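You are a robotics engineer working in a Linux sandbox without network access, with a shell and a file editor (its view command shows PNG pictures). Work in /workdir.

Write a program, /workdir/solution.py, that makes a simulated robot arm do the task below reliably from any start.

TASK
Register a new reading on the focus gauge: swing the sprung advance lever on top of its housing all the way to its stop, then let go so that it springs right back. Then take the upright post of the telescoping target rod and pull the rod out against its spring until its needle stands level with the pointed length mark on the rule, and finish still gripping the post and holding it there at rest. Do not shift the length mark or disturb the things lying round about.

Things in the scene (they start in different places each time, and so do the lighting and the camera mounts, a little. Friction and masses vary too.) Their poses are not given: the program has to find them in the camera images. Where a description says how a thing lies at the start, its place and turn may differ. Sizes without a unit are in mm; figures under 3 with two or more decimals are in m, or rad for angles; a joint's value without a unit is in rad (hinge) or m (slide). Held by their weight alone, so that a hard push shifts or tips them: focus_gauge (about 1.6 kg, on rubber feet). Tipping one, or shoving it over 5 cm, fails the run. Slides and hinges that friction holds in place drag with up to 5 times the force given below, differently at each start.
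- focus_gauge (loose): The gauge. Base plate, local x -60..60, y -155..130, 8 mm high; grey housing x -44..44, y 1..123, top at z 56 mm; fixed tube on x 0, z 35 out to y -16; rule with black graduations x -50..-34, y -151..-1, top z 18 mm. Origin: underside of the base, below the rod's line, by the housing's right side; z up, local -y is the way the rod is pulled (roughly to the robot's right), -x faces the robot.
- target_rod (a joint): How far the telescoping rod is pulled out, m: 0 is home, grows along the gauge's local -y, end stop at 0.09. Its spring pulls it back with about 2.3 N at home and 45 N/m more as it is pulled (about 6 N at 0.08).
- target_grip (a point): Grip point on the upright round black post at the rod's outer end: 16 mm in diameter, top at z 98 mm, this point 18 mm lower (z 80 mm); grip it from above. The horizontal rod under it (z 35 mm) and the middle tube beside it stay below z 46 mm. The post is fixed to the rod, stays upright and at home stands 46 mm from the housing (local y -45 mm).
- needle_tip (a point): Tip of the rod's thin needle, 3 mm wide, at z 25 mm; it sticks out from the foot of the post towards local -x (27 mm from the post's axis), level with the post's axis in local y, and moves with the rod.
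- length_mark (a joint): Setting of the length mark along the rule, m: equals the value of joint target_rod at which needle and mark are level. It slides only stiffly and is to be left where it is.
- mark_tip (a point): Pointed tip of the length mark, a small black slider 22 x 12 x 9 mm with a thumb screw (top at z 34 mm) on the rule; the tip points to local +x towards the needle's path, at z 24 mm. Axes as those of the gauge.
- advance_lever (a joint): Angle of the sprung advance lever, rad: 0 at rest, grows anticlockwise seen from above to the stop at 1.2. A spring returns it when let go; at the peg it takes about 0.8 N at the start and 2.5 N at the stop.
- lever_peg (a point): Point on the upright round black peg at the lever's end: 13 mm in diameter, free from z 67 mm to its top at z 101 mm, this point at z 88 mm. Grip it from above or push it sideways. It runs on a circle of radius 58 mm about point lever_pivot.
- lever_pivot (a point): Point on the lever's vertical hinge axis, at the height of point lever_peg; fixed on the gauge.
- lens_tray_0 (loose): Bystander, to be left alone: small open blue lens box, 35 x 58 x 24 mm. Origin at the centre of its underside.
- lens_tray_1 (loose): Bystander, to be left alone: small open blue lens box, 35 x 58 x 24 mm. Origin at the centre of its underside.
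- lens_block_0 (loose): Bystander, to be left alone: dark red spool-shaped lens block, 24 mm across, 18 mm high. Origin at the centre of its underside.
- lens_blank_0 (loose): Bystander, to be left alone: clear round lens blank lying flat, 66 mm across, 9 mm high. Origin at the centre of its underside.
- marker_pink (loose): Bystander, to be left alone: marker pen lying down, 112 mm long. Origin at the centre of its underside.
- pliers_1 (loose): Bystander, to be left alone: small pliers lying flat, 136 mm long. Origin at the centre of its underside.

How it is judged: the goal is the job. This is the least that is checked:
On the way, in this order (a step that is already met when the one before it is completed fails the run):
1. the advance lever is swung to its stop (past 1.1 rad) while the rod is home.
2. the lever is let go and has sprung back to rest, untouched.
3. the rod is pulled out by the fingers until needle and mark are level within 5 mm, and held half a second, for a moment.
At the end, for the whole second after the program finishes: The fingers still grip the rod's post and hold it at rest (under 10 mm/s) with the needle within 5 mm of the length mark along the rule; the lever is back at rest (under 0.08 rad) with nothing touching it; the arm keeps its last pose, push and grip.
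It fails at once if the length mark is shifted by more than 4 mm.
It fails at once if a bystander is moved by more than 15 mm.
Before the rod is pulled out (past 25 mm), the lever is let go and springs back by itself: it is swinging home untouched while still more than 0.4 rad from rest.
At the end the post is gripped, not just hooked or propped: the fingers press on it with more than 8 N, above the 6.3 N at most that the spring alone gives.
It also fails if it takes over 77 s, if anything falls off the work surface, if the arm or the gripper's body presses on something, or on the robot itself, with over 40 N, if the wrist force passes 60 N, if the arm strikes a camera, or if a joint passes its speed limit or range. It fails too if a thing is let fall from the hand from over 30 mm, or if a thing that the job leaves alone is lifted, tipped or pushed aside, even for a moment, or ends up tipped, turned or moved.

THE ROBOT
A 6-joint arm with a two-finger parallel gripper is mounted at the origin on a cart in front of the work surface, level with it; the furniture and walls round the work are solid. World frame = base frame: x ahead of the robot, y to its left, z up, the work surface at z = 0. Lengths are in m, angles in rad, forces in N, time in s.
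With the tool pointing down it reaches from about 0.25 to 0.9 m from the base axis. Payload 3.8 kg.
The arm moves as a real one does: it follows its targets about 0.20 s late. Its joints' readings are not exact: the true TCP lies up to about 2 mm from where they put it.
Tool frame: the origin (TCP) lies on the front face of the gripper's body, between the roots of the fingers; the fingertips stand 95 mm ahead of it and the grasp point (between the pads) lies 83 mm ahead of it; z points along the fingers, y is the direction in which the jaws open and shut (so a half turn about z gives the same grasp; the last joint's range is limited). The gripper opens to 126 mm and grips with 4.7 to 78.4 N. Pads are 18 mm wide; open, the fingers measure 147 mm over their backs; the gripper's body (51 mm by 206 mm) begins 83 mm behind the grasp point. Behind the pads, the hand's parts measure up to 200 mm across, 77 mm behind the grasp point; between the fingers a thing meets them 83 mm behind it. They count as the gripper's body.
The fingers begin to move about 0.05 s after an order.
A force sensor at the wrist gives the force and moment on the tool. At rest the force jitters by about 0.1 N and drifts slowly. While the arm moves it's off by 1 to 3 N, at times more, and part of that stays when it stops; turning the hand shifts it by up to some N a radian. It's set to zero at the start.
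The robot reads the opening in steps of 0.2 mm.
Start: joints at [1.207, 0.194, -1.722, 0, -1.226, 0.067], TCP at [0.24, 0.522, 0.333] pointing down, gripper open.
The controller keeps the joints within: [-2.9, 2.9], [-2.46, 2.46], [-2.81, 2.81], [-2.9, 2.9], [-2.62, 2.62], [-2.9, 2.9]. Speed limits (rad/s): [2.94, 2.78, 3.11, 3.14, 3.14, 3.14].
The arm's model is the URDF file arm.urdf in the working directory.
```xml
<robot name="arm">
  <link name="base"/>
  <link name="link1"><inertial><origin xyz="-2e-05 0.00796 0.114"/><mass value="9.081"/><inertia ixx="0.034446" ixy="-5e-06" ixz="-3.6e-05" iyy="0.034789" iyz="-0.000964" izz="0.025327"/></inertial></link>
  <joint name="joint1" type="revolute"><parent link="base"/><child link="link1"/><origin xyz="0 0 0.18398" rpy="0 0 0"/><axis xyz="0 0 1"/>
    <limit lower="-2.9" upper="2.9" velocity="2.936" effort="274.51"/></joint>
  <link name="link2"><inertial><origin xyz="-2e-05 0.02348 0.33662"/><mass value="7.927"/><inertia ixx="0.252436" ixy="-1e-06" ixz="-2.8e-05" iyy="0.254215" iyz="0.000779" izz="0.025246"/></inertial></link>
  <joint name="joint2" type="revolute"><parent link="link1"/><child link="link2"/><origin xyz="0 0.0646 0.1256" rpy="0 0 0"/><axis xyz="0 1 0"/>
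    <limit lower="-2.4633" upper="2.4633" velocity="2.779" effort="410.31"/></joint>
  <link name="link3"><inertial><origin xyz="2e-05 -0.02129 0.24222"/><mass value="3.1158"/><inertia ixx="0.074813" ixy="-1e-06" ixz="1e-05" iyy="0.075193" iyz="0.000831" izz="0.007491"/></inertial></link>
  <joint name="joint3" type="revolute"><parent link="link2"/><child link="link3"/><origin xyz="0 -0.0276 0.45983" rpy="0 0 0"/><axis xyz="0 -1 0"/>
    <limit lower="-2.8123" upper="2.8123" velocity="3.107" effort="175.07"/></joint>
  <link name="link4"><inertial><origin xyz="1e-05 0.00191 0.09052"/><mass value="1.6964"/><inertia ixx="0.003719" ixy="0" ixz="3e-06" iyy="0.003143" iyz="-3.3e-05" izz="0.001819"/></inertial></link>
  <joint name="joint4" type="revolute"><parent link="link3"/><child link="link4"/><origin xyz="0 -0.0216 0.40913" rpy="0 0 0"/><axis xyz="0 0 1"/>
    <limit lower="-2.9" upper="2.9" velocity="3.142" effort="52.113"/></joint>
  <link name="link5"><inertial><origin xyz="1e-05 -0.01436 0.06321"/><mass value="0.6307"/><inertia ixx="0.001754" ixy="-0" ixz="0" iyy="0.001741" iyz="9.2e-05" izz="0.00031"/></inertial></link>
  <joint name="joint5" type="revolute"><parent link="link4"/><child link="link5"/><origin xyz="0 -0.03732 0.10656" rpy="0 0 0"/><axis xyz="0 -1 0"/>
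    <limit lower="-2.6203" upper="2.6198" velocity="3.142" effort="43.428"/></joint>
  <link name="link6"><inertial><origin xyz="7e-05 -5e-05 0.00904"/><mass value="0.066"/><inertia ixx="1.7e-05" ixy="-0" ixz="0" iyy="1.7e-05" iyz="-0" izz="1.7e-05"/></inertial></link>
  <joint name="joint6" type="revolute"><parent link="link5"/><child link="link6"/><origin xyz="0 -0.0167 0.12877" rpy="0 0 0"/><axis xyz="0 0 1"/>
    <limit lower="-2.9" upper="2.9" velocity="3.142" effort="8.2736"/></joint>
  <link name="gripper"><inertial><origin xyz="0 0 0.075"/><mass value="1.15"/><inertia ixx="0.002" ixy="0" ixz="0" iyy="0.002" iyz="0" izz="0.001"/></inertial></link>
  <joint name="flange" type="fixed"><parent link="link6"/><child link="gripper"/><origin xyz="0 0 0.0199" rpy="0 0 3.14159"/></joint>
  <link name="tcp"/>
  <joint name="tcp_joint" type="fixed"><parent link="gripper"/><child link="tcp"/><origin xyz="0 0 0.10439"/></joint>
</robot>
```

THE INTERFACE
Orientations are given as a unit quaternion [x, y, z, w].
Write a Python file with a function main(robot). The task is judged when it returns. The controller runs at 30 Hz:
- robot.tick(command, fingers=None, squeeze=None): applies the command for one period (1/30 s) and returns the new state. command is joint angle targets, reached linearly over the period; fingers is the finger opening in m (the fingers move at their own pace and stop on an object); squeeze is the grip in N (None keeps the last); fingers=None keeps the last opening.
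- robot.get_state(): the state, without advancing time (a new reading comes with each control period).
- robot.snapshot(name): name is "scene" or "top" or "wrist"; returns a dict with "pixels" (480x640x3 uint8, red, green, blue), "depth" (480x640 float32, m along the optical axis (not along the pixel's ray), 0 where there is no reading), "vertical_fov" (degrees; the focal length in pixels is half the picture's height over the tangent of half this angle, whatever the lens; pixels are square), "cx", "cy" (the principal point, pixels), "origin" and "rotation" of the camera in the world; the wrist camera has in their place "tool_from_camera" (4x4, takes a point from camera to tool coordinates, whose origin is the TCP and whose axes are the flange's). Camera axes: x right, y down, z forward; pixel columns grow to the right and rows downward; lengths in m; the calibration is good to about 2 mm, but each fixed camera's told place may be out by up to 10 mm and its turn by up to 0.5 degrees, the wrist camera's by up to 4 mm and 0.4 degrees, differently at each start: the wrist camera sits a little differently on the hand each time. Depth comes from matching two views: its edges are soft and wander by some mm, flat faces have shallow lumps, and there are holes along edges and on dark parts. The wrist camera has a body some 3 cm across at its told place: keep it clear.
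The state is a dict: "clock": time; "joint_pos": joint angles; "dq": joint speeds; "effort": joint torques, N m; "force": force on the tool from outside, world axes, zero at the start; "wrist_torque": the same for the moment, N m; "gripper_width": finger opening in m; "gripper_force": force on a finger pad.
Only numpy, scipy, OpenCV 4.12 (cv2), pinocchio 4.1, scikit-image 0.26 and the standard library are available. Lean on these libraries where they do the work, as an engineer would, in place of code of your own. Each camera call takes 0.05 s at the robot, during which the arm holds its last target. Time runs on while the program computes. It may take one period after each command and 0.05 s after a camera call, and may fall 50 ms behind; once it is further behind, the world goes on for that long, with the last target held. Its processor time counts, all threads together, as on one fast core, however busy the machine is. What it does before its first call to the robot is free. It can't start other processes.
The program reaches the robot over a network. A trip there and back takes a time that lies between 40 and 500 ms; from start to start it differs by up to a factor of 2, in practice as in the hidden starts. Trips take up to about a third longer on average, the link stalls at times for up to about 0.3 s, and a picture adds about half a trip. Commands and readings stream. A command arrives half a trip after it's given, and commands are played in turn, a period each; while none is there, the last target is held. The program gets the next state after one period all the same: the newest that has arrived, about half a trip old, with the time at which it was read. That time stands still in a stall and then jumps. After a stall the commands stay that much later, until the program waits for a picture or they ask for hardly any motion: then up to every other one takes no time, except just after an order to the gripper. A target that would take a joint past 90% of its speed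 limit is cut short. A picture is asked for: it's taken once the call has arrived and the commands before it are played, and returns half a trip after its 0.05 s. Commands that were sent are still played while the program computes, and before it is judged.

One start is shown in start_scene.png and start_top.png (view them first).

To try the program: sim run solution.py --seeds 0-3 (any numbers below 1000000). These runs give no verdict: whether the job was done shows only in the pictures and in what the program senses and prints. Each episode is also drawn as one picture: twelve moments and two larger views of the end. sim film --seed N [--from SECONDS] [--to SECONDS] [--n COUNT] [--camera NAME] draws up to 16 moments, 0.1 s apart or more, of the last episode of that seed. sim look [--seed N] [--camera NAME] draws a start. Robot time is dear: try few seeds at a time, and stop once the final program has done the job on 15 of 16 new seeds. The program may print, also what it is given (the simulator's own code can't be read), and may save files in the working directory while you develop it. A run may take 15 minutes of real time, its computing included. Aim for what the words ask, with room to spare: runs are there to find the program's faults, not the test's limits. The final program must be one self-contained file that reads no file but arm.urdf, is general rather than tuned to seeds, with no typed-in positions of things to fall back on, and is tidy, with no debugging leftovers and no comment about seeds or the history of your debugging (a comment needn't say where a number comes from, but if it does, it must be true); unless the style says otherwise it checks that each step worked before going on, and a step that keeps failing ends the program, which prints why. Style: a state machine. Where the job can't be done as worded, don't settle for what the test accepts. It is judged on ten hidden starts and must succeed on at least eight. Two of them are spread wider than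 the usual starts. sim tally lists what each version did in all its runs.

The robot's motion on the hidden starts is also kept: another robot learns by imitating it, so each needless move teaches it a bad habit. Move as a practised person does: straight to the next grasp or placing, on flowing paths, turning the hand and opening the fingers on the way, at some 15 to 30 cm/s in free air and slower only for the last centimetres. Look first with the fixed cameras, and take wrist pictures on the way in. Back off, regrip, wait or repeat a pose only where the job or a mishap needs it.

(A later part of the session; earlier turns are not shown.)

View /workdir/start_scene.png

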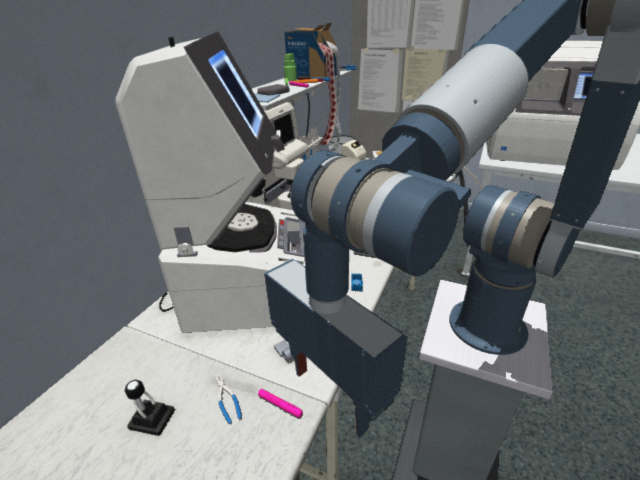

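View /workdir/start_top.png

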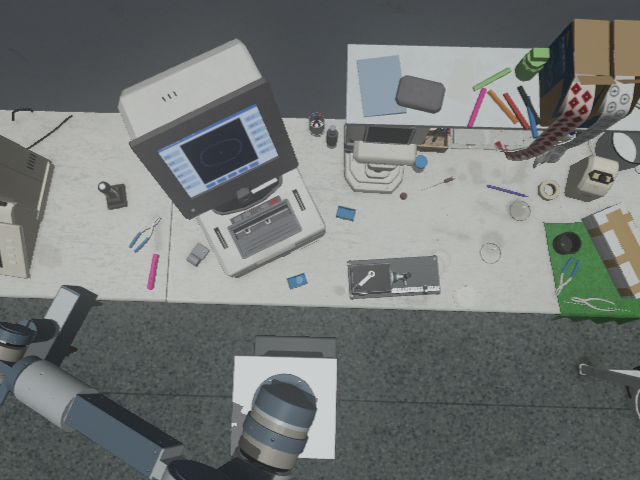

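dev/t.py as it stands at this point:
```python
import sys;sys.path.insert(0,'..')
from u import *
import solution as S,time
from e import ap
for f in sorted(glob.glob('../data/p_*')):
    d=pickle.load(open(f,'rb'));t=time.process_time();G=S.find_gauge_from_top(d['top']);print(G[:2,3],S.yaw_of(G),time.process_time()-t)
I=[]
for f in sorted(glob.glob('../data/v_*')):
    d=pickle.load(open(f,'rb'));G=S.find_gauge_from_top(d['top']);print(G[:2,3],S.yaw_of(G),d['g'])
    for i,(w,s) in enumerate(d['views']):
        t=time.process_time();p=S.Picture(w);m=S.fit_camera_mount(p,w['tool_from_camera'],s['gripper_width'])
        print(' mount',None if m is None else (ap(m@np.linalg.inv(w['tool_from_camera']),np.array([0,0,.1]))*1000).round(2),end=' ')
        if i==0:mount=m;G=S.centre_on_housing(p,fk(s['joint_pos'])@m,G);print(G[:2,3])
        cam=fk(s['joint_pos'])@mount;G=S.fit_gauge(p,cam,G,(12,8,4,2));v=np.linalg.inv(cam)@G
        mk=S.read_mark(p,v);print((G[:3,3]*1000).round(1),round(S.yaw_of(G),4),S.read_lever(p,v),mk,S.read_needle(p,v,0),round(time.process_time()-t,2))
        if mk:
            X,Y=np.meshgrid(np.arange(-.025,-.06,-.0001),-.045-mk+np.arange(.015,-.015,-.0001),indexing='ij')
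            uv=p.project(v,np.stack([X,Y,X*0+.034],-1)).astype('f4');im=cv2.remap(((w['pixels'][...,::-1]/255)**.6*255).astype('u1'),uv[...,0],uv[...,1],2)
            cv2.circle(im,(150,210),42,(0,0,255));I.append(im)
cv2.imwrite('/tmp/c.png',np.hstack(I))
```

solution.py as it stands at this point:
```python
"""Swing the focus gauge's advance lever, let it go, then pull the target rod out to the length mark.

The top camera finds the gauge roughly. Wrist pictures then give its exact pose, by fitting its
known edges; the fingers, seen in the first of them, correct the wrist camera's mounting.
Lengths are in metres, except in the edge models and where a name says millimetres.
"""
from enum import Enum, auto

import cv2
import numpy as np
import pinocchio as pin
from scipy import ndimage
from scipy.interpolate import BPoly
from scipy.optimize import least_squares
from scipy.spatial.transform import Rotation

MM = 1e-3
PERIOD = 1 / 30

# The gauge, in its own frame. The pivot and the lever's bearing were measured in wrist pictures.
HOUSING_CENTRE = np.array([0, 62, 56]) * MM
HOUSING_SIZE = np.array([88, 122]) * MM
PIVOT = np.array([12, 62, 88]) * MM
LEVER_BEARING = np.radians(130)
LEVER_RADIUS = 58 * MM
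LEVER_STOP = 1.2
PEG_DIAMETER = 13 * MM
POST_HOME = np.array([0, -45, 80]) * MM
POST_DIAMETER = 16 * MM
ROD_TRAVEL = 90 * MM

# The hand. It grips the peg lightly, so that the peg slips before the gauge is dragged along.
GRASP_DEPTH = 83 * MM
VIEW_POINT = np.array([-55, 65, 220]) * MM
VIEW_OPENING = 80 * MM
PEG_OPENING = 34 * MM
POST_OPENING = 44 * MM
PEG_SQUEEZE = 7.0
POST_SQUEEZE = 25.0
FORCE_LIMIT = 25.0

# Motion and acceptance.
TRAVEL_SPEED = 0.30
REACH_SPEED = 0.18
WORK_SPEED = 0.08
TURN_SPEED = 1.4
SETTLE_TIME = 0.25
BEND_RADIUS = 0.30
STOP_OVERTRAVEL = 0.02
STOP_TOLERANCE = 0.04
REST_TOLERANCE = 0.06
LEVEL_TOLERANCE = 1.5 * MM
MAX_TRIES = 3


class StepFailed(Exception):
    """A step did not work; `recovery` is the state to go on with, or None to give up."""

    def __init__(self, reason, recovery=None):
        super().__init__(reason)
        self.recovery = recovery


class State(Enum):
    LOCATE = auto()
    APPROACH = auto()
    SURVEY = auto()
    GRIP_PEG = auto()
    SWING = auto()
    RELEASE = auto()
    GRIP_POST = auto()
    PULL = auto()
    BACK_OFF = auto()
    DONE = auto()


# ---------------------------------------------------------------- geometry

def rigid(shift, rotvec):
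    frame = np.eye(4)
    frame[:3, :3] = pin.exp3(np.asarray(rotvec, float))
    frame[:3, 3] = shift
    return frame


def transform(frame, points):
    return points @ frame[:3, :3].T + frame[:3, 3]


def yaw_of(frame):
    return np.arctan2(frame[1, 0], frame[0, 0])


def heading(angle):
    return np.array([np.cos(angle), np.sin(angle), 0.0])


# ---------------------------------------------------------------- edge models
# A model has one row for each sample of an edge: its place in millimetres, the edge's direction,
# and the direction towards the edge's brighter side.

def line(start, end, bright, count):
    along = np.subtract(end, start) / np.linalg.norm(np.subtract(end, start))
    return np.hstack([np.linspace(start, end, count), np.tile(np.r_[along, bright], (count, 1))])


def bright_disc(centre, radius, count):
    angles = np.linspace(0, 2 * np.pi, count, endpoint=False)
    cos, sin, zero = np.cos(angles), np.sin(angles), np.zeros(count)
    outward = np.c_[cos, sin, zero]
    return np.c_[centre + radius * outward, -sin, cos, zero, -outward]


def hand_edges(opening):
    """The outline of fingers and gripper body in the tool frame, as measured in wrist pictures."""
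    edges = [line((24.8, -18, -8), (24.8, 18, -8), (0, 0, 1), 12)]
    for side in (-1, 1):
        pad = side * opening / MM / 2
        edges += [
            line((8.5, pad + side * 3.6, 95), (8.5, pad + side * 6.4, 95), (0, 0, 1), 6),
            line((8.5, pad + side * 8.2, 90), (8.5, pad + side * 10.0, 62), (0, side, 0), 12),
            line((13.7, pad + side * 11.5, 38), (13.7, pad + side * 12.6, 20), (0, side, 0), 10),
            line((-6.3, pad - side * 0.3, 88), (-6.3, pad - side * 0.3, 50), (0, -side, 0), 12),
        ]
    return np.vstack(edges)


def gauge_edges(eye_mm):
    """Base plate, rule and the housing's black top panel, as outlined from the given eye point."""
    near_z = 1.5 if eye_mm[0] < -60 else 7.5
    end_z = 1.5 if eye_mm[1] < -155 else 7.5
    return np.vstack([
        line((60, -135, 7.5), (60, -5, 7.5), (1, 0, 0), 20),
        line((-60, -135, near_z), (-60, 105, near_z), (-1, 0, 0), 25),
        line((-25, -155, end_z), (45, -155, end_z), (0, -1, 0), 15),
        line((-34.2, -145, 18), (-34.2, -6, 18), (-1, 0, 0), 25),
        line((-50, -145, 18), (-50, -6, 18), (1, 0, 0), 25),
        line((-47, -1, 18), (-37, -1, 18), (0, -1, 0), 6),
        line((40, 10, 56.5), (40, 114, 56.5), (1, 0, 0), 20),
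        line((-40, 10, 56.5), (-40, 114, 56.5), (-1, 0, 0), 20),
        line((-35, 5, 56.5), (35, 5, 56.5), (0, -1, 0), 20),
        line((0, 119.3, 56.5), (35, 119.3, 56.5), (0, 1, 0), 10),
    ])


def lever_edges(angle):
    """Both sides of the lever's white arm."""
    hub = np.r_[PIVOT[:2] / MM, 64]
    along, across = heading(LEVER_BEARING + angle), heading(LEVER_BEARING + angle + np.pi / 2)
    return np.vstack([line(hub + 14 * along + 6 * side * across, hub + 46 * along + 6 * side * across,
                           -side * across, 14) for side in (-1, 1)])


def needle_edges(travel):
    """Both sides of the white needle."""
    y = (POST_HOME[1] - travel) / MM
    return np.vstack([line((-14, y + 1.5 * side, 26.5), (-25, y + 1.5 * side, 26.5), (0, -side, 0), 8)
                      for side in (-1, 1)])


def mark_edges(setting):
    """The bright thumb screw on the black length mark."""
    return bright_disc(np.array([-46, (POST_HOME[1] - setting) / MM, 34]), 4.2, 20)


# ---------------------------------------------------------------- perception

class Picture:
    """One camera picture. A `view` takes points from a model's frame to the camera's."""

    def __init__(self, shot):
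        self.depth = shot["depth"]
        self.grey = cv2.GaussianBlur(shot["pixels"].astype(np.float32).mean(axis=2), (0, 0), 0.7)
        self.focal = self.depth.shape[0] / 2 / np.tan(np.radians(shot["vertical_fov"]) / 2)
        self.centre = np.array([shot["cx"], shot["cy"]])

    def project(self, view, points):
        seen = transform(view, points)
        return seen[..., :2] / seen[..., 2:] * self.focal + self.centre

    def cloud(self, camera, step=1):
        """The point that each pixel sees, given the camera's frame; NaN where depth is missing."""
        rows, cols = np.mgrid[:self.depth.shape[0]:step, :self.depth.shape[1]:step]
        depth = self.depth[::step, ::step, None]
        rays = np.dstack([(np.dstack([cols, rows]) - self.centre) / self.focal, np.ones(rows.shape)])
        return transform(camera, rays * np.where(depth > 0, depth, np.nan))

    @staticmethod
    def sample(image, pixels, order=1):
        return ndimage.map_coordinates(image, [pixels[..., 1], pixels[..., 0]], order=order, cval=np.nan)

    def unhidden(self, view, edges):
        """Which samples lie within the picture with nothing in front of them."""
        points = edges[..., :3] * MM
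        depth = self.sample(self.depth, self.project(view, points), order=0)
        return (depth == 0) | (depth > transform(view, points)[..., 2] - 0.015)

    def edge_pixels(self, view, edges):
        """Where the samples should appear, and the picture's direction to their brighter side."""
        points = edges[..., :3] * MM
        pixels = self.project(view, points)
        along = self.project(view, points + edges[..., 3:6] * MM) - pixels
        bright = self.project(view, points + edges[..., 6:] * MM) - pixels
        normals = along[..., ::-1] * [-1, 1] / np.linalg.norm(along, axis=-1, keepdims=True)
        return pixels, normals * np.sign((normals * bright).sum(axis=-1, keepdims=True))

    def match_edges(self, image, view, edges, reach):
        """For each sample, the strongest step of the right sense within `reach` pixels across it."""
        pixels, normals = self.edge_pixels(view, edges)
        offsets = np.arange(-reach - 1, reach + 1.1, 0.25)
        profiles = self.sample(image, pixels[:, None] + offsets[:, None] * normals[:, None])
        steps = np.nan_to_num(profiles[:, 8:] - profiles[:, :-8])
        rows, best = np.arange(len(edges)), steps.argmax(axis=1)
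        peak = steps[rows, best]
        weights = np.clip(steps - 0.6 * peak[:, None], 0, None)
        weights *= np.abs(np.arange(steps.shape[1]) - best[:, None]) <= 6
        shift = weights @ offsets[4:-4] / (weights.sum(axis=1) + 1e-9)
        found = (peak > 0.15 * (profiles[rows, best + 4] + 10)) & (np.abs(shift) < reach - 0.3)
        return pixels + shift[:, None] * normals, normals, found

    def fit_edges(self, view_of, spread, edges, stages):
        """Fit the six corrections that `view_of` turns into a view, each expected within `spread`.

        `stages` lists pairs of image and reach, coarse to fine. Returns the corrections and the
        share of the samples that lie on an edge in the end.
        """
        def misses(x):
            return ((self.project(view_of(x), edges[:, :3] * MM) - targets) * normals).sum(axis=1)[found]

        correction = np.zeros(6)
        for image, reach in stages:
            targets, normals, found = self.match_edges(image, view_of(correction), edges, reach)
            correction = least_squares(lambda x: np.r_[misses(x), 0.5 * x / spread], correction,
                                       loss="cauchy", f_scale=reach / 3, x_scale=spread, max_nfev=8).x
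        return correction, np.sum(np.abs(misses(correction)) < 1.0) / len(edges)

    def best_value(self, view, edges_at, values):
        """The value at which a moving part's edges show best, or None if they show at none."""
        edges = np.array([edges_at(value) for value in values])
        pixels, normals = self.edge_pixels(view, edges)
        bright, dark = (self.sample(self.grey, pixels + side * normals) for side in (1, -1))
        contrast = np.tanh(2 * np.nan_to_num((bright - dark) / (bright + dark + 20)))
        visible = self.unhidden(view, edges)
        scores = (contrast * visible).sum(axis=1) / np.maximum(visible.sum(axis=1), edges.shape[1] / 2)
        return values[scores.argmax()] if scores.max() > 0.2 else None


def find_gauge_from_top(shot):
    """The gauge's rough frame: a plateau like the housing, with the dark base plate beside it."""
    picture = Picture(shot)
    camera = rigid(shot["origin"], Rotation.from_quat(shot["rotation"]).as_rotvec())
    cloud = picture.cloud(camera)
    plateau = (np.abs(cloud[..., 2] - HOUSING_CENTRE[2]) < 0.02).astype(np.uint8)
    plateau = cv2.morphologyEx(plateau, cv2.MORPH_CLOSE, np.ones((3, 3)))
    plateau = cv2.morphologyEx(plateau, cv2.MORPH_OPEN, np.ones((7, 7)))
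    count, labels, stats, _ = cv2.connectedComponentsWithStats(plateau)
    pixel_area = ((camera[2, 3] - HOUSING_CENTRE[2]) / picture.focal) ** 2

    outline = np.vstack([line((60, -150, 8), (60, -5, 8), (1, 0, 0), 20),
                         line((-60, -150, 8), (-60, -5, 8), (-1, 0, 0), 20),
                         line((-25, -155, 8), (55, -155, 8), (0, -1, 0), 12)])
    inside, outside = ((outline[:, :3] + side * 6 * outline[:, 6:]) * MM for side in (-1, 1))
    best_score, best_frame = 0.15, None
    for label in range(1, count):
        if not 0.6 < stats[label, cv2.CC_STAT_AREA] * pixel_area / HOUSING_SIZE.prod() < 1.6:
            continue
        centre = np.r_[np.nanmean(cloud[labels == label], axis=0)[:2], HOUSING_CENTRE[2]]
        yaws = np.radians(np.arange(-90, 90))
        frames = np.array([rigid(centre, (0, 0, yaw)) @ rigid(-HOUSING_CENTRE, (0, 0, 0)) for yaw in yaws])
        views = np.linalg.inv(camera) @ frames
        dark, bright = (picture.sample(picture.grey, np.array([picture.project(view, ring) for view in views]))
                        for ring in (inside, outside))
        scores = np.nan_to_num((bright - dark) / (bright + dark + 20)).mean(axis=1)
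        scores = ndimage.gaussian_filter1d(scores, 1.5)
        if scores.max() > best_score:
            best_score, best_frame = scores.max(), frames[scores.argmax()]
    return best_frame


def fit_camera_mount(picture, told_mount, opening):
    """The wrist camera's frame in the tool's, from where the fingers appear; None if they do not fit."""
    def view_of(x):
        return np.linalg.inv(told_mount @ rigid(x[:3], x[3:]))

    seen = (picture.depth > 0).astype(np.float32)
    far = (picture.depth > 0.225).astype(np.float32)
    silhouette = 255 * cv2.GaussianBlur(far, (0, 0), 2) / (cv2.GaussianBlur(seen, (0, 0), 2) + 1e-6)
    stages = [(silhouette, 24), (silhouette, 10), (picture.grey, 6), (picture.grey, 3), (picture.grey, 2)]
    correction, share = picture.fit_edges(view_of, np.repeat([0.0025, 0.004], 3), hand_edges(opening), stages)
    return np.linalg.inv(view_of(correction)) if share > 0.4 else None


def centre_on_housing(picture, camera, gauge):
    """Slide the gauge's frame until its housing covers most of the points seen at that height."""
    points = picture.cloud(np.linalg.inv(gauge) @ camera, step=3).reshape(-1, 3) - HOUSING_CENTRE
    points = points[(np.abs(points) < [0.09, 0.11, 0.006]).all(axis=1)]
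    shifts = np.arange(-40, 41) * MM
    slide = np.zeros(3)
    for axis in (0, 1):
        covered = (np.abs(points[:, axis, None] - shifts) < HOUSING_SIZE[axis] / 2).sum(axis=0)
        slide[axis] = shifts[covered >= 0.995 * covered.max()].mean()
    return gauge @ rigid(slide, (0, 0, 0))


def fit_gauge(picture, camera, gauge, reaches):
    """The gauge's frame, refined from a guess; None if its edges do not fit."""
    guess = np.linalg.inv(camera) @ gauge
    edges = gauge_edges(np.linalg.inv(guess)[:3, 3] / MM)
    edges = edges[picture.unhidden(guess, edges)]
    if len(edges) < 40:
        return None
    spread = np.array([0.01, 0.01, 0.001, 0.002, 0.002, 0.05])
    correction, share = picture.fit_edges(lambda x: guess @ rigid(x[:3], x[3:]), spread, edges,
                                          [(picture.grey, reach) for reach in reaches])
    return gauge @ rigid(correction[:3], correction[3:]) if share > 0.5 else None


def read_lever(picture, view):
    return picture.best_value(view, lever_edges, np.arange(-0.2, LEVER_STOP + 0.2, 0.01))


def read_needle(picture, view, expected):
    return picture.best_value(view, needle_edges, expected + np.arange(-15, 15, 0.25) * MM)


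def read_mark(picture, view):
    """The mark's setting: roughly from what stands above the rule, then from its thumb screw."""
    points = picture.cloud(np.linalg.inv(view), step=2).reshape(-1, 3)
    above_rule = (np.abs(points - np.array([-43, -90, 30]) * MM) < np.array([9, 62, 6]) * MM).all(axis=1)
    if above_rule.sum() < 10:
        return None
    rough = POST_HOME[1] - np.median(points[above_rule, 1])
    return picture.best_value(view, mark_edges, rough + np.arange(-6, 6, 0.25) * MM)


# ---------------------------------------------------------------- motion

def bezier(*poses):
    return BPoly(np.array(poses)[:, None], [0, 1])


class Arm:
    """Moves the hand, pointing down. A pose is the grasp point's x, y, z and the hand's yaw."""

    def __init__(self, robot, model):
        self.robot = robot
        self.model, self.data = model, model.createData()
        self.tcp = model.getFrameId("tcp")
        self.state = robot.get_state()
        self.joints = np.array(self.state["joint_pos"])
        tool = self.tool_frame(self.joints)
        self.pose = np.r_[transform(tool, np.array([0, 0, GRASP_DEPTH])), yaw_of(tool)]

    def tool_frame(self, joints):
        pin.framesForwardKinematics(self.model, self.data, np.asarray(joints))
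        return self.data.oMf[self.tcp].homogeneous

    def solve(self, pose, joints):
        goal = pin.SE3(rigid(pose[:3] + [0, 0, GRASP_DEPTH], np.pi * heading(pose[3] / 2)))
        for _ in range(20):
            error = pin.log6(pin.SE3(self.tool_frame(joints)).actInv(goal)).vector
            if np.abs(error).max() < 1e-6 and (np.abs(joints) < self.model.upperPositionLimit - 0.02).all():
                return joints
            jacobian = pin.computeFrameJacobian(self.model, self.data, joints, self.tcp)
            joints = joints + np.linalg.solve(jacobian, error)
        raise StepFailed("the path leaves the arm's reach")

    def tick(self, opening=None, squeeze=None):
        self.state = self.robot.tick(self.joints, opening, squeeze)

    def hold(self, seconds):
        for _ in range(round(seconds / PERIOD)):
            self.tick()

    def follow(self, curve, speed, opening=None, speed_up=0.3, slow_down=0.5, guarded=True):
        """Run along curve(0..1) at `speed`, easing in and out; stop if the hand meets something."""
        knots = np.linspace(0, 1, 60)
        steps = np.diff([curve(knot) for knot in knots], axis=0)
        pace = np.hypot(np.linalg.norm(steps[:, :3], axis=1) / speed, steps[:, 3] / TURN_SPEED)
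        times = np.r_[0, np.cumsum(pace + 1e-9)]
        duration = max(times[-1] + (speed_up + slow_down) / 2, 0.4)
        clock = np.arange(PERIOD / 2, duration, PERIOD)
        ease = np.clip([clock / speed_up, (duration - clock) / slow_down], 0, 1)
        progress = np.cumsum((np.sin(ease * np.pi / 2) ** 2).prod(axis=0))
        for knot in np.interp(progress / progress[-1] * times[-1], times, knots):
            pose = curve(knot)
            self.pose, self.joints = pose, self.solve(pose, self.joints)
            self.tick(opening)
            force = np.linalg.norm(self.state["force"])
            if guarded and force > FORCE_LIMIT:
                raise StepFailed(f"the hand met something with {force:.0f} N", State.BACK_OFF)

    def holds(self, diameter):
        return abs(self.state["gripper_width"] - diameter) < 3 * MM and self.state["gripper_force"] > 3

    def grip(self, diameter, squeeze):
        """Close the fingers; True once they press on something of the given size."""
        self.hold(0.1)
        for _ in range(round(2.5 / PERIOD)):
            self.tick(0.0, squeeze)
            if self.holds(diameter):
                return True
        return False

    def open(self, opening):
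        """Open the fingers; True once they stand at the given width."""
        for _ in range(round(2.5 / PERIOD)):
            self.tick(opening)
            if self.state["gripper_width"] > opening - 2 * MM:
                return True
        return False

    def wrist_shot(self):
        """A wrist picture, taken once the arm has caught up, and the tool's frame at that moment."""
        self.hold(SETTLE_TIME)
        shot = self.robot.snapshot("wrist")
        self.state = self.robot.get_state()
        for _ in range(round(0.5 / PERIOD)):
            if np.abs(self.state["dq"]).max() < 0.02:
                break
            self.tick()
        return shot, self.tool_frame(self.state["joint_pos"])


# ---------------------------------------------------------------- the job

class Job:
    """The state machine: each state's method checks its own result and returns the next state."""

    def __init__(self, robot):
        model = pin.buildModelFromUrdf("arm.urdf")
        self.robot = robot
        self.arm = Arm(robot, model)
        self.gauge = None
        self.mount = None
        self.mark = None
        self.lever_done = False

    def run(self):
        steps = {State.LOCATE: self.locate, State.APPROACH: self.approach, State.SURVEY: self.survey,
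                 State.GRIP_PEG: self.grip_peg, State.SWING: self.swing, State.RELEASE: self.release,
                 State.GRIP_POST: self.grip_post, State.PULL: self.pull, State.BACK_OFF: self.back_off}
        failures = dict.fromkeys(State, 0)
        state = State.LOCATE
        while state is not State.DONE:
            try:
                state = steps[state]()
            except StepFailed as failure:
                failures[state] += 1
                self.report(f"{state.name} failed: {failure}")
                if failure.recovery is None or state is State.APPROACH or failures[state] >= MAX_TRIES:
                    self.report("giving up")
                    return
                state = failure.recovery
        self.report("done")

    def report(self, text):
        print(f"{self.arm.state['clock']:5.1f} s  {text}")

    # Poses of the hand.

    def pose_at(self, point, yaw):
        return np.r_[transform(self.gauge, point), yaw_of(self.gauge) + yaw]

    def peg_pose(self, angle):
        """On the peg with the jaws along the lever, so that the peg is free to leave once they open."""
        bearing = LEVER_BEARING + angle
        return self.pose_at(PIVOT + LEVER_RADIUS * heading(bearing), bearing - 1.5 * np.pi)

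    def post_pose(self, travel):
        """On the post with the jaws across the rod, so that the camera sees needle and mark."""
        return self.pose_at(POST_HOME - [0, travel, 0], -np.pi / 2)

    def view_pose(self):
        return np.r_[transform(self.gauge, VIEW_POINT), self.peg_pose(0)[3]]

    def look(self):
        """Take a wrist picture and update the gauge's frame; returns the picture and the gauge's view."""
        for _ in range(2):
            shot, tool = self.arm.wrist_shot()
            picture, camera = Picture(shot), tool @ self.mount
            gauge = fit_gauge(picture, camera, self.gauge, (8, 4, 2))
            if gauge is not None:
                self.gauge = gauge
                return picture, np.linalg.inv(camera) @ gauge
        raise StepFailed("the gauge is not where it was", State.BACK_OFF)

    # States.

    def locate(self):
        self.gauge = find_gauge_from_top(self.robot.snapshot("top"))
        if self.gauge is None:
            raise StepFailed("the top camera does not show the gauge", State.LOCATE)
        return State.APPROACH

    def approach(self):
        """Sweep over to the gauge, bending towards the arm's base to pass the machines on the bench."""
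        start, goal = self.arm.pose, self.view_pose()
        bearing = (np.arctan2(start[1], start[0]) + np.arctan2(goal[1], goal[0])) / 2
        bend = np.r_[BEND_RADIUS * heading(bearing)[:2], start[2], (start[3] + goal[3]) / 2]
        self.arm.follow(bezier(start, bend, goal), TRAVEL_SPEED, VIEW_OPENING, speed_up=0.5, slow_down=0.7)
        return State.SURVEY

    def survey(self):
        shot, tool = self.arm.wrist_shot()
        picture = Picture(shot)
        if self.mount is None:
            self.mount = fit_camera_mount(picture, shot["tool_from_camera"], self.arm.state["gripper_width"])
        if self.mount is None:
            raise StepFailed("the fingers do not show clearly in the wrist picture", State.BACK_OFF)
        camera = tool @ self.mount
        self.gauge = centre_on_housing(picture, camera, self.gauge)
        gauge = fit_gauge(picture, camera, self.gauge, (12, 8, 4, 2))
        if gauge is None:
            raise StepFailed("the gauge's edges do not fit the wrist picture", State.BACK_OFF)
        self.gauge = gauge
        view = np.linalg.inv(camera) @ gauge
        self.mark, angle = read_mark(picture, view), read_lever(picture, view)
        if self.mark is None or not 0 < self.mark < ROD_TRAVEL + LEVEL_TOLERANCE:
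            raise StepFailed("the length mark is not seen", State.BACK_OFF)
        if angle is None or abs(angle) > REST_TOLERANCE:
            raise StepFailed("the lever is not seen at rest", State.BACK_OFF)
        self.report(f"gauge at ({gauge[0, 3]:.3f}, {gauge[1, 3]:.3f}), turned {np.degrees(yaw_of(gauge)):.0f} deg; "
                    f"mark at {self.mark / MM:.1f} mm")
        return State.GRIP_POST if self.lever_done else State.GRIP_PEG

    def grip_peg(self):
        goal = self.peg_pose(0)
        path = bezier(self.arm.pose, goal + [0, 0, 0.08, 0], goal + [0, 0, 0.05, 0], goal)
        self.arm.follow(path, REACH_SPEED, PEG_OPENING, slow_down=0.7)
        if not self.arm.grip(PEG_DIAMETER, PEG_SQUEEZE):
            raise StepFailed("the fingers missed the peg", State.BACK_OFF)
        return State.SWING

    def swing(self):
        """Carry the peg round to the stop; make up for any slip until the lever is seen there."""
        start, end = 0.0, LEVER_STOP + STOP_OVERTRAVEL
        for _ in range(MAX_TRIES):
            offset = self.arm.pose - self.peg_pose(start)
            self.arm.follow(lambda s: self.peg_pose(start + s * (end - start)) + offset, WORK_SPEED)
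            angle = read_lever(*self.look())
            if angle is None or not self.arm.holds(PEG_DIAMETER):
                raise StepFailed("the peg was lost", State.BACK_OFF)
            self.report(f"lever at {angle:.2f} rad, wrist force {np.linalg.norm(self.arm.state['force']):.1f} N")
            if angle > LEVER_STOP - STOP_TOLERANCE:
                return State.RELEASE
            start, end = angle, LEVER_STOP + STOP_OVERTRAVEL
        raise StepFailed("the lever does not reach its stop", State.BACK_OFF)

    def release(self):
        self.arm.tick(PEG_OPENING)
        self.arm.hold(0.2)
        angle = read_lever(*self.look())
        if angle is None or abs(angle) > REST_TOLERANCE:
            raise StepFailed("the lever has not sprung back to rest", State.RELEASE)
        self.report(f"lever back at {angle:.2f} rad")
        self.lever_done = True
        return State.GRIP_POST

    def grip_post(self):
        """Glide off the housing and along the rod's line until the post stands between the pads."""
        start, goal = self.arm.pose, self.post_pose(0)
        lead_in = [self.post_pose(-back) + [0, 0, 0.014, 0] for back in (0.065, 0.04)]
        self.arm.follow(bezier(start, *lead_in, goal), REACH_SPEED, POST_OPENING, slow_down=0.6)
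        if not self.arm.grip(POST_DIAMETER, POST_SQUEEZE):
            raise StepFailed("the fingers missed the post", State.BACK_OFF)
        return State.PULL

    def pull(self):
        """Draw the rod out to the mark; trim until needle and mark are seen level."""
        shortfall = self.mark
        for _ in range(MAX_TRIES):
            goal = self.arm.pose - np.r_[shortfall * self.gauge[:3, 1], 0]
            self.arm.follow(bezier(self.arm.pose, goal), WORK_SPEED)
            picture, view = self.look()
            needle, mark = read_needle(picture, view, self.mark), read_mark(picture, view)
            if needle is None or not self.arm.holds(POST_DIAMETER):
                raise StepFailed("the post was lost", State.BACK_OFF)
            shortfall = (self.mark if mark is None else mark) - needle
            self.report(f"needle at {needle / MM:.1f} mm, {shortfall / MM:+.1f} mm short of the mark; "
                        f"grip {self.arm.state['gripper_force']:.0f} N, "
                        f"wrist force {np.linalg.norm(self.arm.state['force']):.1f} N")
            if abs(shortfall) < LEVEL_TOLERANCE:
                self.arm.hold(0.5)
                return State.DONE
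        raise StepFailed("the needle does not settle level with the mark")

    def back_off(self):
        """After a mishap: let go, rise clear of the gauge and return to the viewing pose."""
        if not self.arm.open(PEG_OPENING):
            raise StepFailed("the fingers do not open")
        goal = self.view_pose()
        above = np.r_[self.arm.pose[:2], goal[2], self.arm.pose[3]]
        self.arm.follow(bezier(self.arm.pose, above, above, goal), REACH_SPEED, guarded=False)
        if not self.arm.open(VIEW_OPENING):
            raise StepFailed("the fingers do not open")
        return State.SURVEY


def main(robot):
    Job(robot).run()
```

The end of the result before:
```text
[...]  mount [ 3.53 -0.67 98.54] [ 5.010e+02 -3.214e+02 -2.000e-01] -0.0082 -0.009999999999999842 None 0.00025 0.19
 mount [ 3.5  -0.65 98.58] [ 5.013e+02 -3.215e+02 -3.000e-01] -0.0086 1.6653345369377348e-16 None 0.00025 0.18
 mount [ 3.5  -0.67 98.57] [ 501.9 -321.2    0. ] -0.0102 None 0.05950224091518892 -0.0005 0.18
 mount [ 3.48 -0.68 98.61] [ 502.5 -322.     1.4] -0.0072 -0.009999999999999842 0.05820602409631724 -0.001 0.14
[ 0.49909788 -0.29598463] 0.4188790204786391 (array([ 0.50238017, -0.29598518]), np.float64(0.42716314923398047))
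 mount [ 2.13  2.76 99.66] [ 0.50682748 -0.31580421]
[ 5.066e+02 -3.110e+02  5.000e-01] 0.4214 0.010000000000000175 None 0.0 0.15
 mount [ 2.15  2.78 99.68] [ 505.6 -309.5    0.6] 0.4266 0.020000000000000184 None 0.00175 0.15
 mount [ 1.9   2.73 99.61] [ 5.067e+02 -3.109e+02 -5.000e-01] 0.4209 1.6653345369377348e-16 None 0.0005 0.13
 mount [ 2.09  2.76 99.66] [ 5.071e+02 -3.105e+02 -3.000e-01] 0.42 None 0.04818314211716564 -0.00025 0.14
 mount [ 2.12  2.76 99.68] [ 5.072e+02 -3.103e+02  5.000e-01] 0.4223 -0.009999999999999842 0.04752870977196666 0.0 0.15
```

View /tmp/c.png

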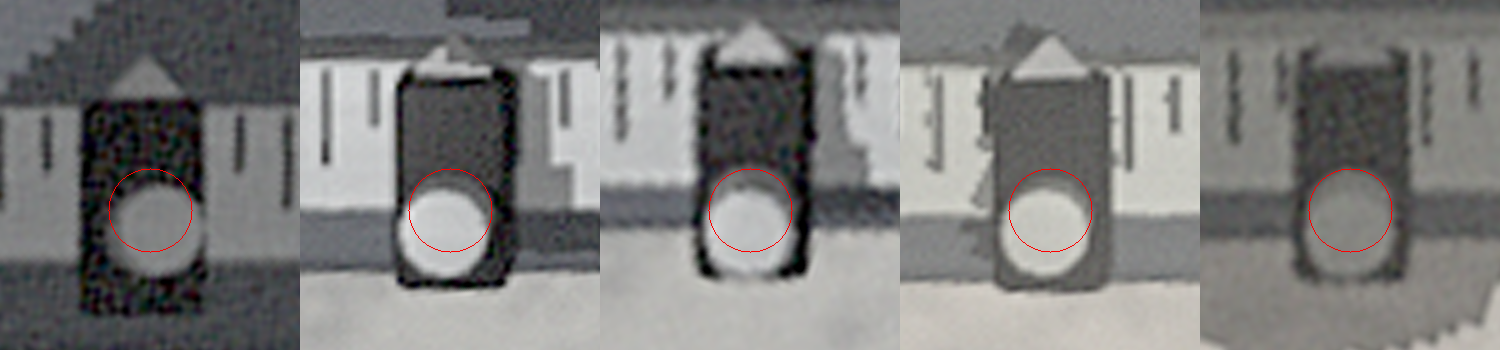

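```bash
cd /workdir; sed -i 's/np.array(\[-46, (POST_HOME\[1\] - setting) \/ MM, 34\]), 4.2, 20/np.array([-48, (POST_HOME[1] - setting) \/ MM, 34]), 4.5, 20/' solution.py
cd dev; cat >> t.py <<'E'
for f in sorted(glob.glob('../data/v_*')):
    d=pickle.load(open(f,'rb'));G=S.find_gauge_from_top(d['top'])
    for i,(w,s) in enumerate(d['views'][:4]):
        p=S.Picture(w)
        if i==0:m=S.fit_camera_mount(p,w['tool_from_camera'],s['gripper_width']);G=S.centre_on_housing(p,fk(s['joint_pos'])@m,G)
        cam=fk(s['joint_pos'])@m;G=S.fit_gauge(p,cam,G,(12,8,4,2));v=np.linalg.inv(cam)@G
        E=S.gauge_edges(np.linalg.inv(v)[:3,3]*1000);t,n,ok=p.match_edges(p.grey,v,E,4);ok&=p.unhidden(v,E);r=((t-p.project(v,E[:,:3]/1000))*n).sum(1)
        b=np.cumsum([0,20,25,15,25,25,6,20,20,20,10]);print(i,['%d:%.2f'%(ok[a:c].sum(),np.median(r[a:c][ok[a:c]]) if ok[a:c].any() else 0) for a,c in zip(b,b[1:])],Ro.from_matrix(G[:3,:3]).as_rotvec().round(4))
E
python3 t.py
```

```text
[ 0.50181016 -0.35032014] -0.05235987755982989 0.10553875999999995
[ 0.50033786 -0.29750492] 0.4188790204786391 0.0762749100000002
[ 0.51066205 -0.32423475] -0.017453292519943295 (array([ 0.5123889 , -0.32291016]), np.float64(-0.005462143395752461))
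 mount [ 3.51 -0.65 98.54] [ 0.49963755 -0.32554255]
[ 5.012e+02 -3.214e+02 -3.000e-01] -0.0072 -0.01999999999999985 0.05871396508481759 -0.00025 0.21
 mount [ 3.53 -0.67 98.54] [ 5.010e+02 -3.214e+02 -2.000e-01] -0.0082 -0.009999999999999842 0.05737454346771838 0.00025 0.17
 mount [ 3.5  -0.65 98.58] [ 5.013e+02 -3.215e+02 -3.000e-01] -0.0086 1.6653345369377348e-16 0.05801612644365445 0.00025 0.18
 mount [ 3.5  -0.67 98.57] [ 501.9 -321.2    0. ] -0.0102 None 0.05900224091518892 -0.0005 0.18
 mount [ 3.48 -0.68 98.61] [ 502.5 -322.     1.4] -0.0072 -0.009999999999999842 0.05820602409631724 -0.001 0.18
[ 0.49909788 -0.29598463] 0.4188790204786391 (array([ 0.50238017, -0.29598518]), np.float64(0.42716314923398047))
 mount [ 2.13  2.76 99.66] [ 0.50682748 -0.31580421]
[ 5.066e+02 -3.110e+02  5.000e-01] 0.4214 0.010000000000000175 0.047471189062177344 0.0 0.19
 mount [ 2.15  2.78 99.68] [ 505.6 -309.5    0.6] 0.4266 0.020000000000000184 0.04973238415538607 0.00175 0.18
 mount [ 1.9   2.73 99.61] [ 5.067e+02 -3.109e+02 -5.000e-01] 0.4209 1.6653345369377348e-16 None 0.0005 0.16
 mount [ 2.09  2.76 99.66] [ 5.071e+02 -3.105e+02 -3.000e-01] 0.42 None 0.047683142117165636 -0.00025 0.17
 mount [ 2.12  2.76 99.68] [ 5.072e+02 -3.103e+02  5.000e-01] 0.4223 -0.009999999999999842 0.04752870977196666 0.0 0.14
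0 ['20:-0.23', '25:-0.05', '15:0.07', '23:-0.21', '24:-0.03', '6:0.04', '19:3.32', '20:0.19', '16:-0.09', '10:0.17'] [ 0.0054  0.0005 -0.0072]
1 ['20:-0.35', '22:-0.13', '13:0.13', '22:-0.27', '19:-0.17', '6:0.15', '19:0.51', '20:0.44', '16:-0.45', '10:-0.14'] [ 0.0047  0.0025 -0.0082]
2 ['11:-0.25', '22:-0.17', '0:0.00', '17:0.03', '17:-0.02', '6:0.37', '20:0.08', '18:0.07', '20:-0.32', '4:0.13'] [ 0.0056  0.0004 -0.0086]
3 ['20:-0.06', '17:-0.28', '15:0.02', '25:0.28', '22:0.04', '4:-0.11', '10:0.13', '10:0.03', '20:-0.00', '0:0.00'] [ 0.0053 -0.0001 -0.0102]
0 ['20:-0.49', '25:-0.04', '15:0.05', '23:-0.04', '25:0.32', '6:0.66', '20:0.80', '20:0.35', '20:-0.04', '10:0.05'] [0.0056 0.0057 0.4214]
1 ['17:-0.27', '21:-0.12', '0:0.00', '20:0.10', '17:0.27', '5:2.47', '16:0.02', '20:0.10', '20:0.09', '9:0.40'] [0.03   0.0078 0.4265]
2 ['8:-0.22', '20:-0.11', '0:0.00', '13:0.28', '14:0.14', '6:0.82', '17:0.02', '20:-0.02', '20:-0.03', '8:0.20'] [0.0052 0.0022 0.4209]
3 ['20:-0.08', '20:-0.16', '15:0.12', '24:0.17', '23:0.12', '6:-0.03', '12:0.02', '12:-0.02', '20:-0.10', '0:0.00'] [0.0005 0.     0.42  ]
```

```bash
cd /workdir; python3 - <<'E'
s=open('solution.py').read()
s=s.replace('''            correction = least_squares(lambda x: np.r_[misses(x), 0.5 * x / spread], correction,
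                                       loss="cauchy", f_scale=reach / 3, x_scale=spread, max_nfev=8).x
''','''            for _ in range(2):
                weights = 1 / np.hypot(1, 3 * misses(correction) / reach)
                correction = least_squares(lambda x: np.r_[weights * misses(x), x / spread], correction,
                                           x_scale=spread, max_nfev=3).x
''')
s=s.replace('''        line((40, 10, 56.5), (40, 114, 56.5), (1, 0, 0), 20),
''','')
open('solution.py','w').write(s)
E
cat > dev/mk.sh <<'E'
cd /workdir; (cat solution.py; cat <<'P'

import pickle,time
_main=main
class Rec:
    def __init__(s,r):s.r=r;s.log=[];s.shots=[]
    def get_state(s):return s.r.get_state()
    def tick(s,q,f=None,sq=None):
        st=s.r.tick(q,f,sq);s.log.append((np.array(q),f,st));return st
    def snapshot(s,n):
        w=s.r.snapshot(n);s.shots.append((n,w,s.r.get_state(),len(s.log)));return w
def main(robot):
    r=Rec(robot);j=Job(r)
    try:j.run()
    finally:
        n='data/r_%d.pkl'%(time.time()*1000);print(n)
        pickle.dump(dict(log=r.log,shots=r.shots,gauge=j.gauge,mount=j.mount),open(n,'wb'))
P
) > dev/logged.py
E
sh dev/mk.sh; cd dev; sed -i 's/0,20,25,15,25,25,6,20,20,20,10/0,20,25,15,25,25,6,20,20,10/' t.py; python3 t.py | tail -21; cd ..; sim run dev/logged.py --seeds 3-4
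```

```text
 mount [ 3.52 -0.62 98.57] [ 0.49963755 -0.32554255]
[ 501.1 -321.4   -0.7] -0.0082 -0.01999999999999985 0.058806648198496334 0.0 0.15
 mount [ 3.53 -0.64 98.57] [ 500.9 -321.5   -0.8] -0.0081 -0.01999999999999985 0.057623337889399676 0.00025 0.14
 mount [ 3.5  -0.62 98.63] [ 501.2 -321.6   -0.7] -0.0085 -0.009999999999999842 0.058012178832909725 0.00025 0.14
 mount [ 3.51 -0.63 98.59] [ 5.018e+02 -3.212e+02 -3.000e-01] -0.0102 None 0.059066141672638184 -0.0005 0.14
 mount [ 3.56 -0.62 98.68] [ 502.5 -322.     1. ] -0.0074 -0.01999999999999985 0.05804165365175688 -0.001 0.14
[ 0.49909788 -0.29598463] 0.4188790204786391 (array([ 0.50238017, -0.29598518]), np.float64(0.42716314923398047))
 mount [ 2.12  2.75 99.68] [ 0.50682748 -0.31580421]
[ 5.067e+02 -3.110e+02 -5.000e-01] 0.422 1.6653345369377348e-16 0.04773449550673704 0.00025 0.14
 mount [ 2.11  2.76 99.67] [ 506.7 -311.2   -1.5] 0.4231 -0.009999999999999842 0.04855901791322835 0.00075 0.11
 mount [ 2.09  2.75 99.69] [ 506.8 -311.    -0.7] 0.4221 1.6653345369377348e-16 None 0.00025 0.11
 mount [ 2.08  2.75 99.66] [ 5.070e+02 -3.106e+02 -3.000e-01] 0.4208 None 0.04766096157559864 -0.00025 0.11
 mount [ 2.12  2.75 99.69] [ 5.070e+02 -3.104e+02  3.000e-01] 0.425 -0.01999999999999985 0.047474030650371174 0.0 0.11
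0 ['20:-0.28', '25:-0.03', '15:-0.04', '23:-0.20', '24:-0.02', '6:0.12', '20:0.13', '16:0.18', '10:0.37'] [ 0.0014  0.0003 -0.0082]
1 ['20:-0.30', '22:-0.13', '14:0.09', '21:-0.27', '20:-0.18', '6:0.13', '20:0.03', '16:-0.20', '10:0.19'] [ 0.0014  0.0009 -0.0081]
2 ['11:-0.14', '22:-0.15', '0:0.00', '17:0.02', '17:-0.05', '6:0.23', '18:0.01', '20:-0.19', '4:0.59'] [ 0.0018  0.0003 -0.0085]
3 ['20:0.00', '18:-0.26', '15:0.06', '25:0.26', '22:0.04', '4:-0.26', '10:0.03', '20:0.04', '0:0.00'] [ 0.0018 -0.     -0.0102]
0 ['20:-0.44', '25:0.07', '15:-0.02', '23:-0.07', '24:0.33', '6:0.61', '20:0.02', '20:0.15', '10:0.61'] [0.0009 0.0012 0.422 ]
1 ['17:-0.19', '21:0.09', '1:0.31', '20:0.01', '18:0.25', '5:0.74', '20:-0.02', '20:-0.10', '10:3.45'] [0.0005 0.0016 0.4231]
2 ['8:-0.20', '20:-0.09', '0:0.00', '13:0.28', '14:0.17', '6:0.59', '20:-0.01', '20:0.03', '8:0.65'] [0.0011 0.0015 0.4221]
3 ['20:-0.07', '20:-0.20', '15:0.13', '24:0.18', '23:0.11', '6:0.00', '12:0.02', '20:-0.12', '0:0.00'] [0.0008 0.0011 0.4208]
seed 3: ran (14.43 s)
  peaks (forces smoothed over 0.04 s; joint_speed as a share of its limit): {'wrist_N': 21.24, 'joint_speed': 0.34}
  printed:
      5.0 s  gauge at (0.486, -0.353), turned 14 deg; mark at 38.8 mm
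      8.9 s  lever at 1.16 rad, wrist force 20.0 N
      9.6 s  lever back at -0.02 rad
     12.5 s  needle at 39.3 mm, -0.9 mm short of the mark; grip 25 N, wrist force 8.8 N
     13.0 s  done
    data/r_1799216472972.pkl
seed 4: ran (15.65 s, 0.06 s of it while the program computed)
  peaks (forces smoothed over 0.04 s; joint_speed as a share of its limit): {'wrist_N': 19.42, 'joint_speed': 0.35}
  printed:
      4.9 s  gauge at (0.485, -0.316), turned 14 deg; mark at 45.9 mm
      8.9 s  lever at 1.12 rad, wrist force 18.6 N
      9.9 s  lever at 1.21 rad, wrist force 15.3 N
     10.6 s  lever back at -0.02 rad
     13.7 s  needle at 46.2 mm, -0.9 mm short of the mark; grip 25 N, wrist force 10.1 N
     14.2 s  done
    data/r_1799216474249.pkl
seed 3 drawn, picture: /workdir/pics/film_6_3.png
seed 4 drawn, picture: /workdir/pics/film_6_4.png
2 run
```

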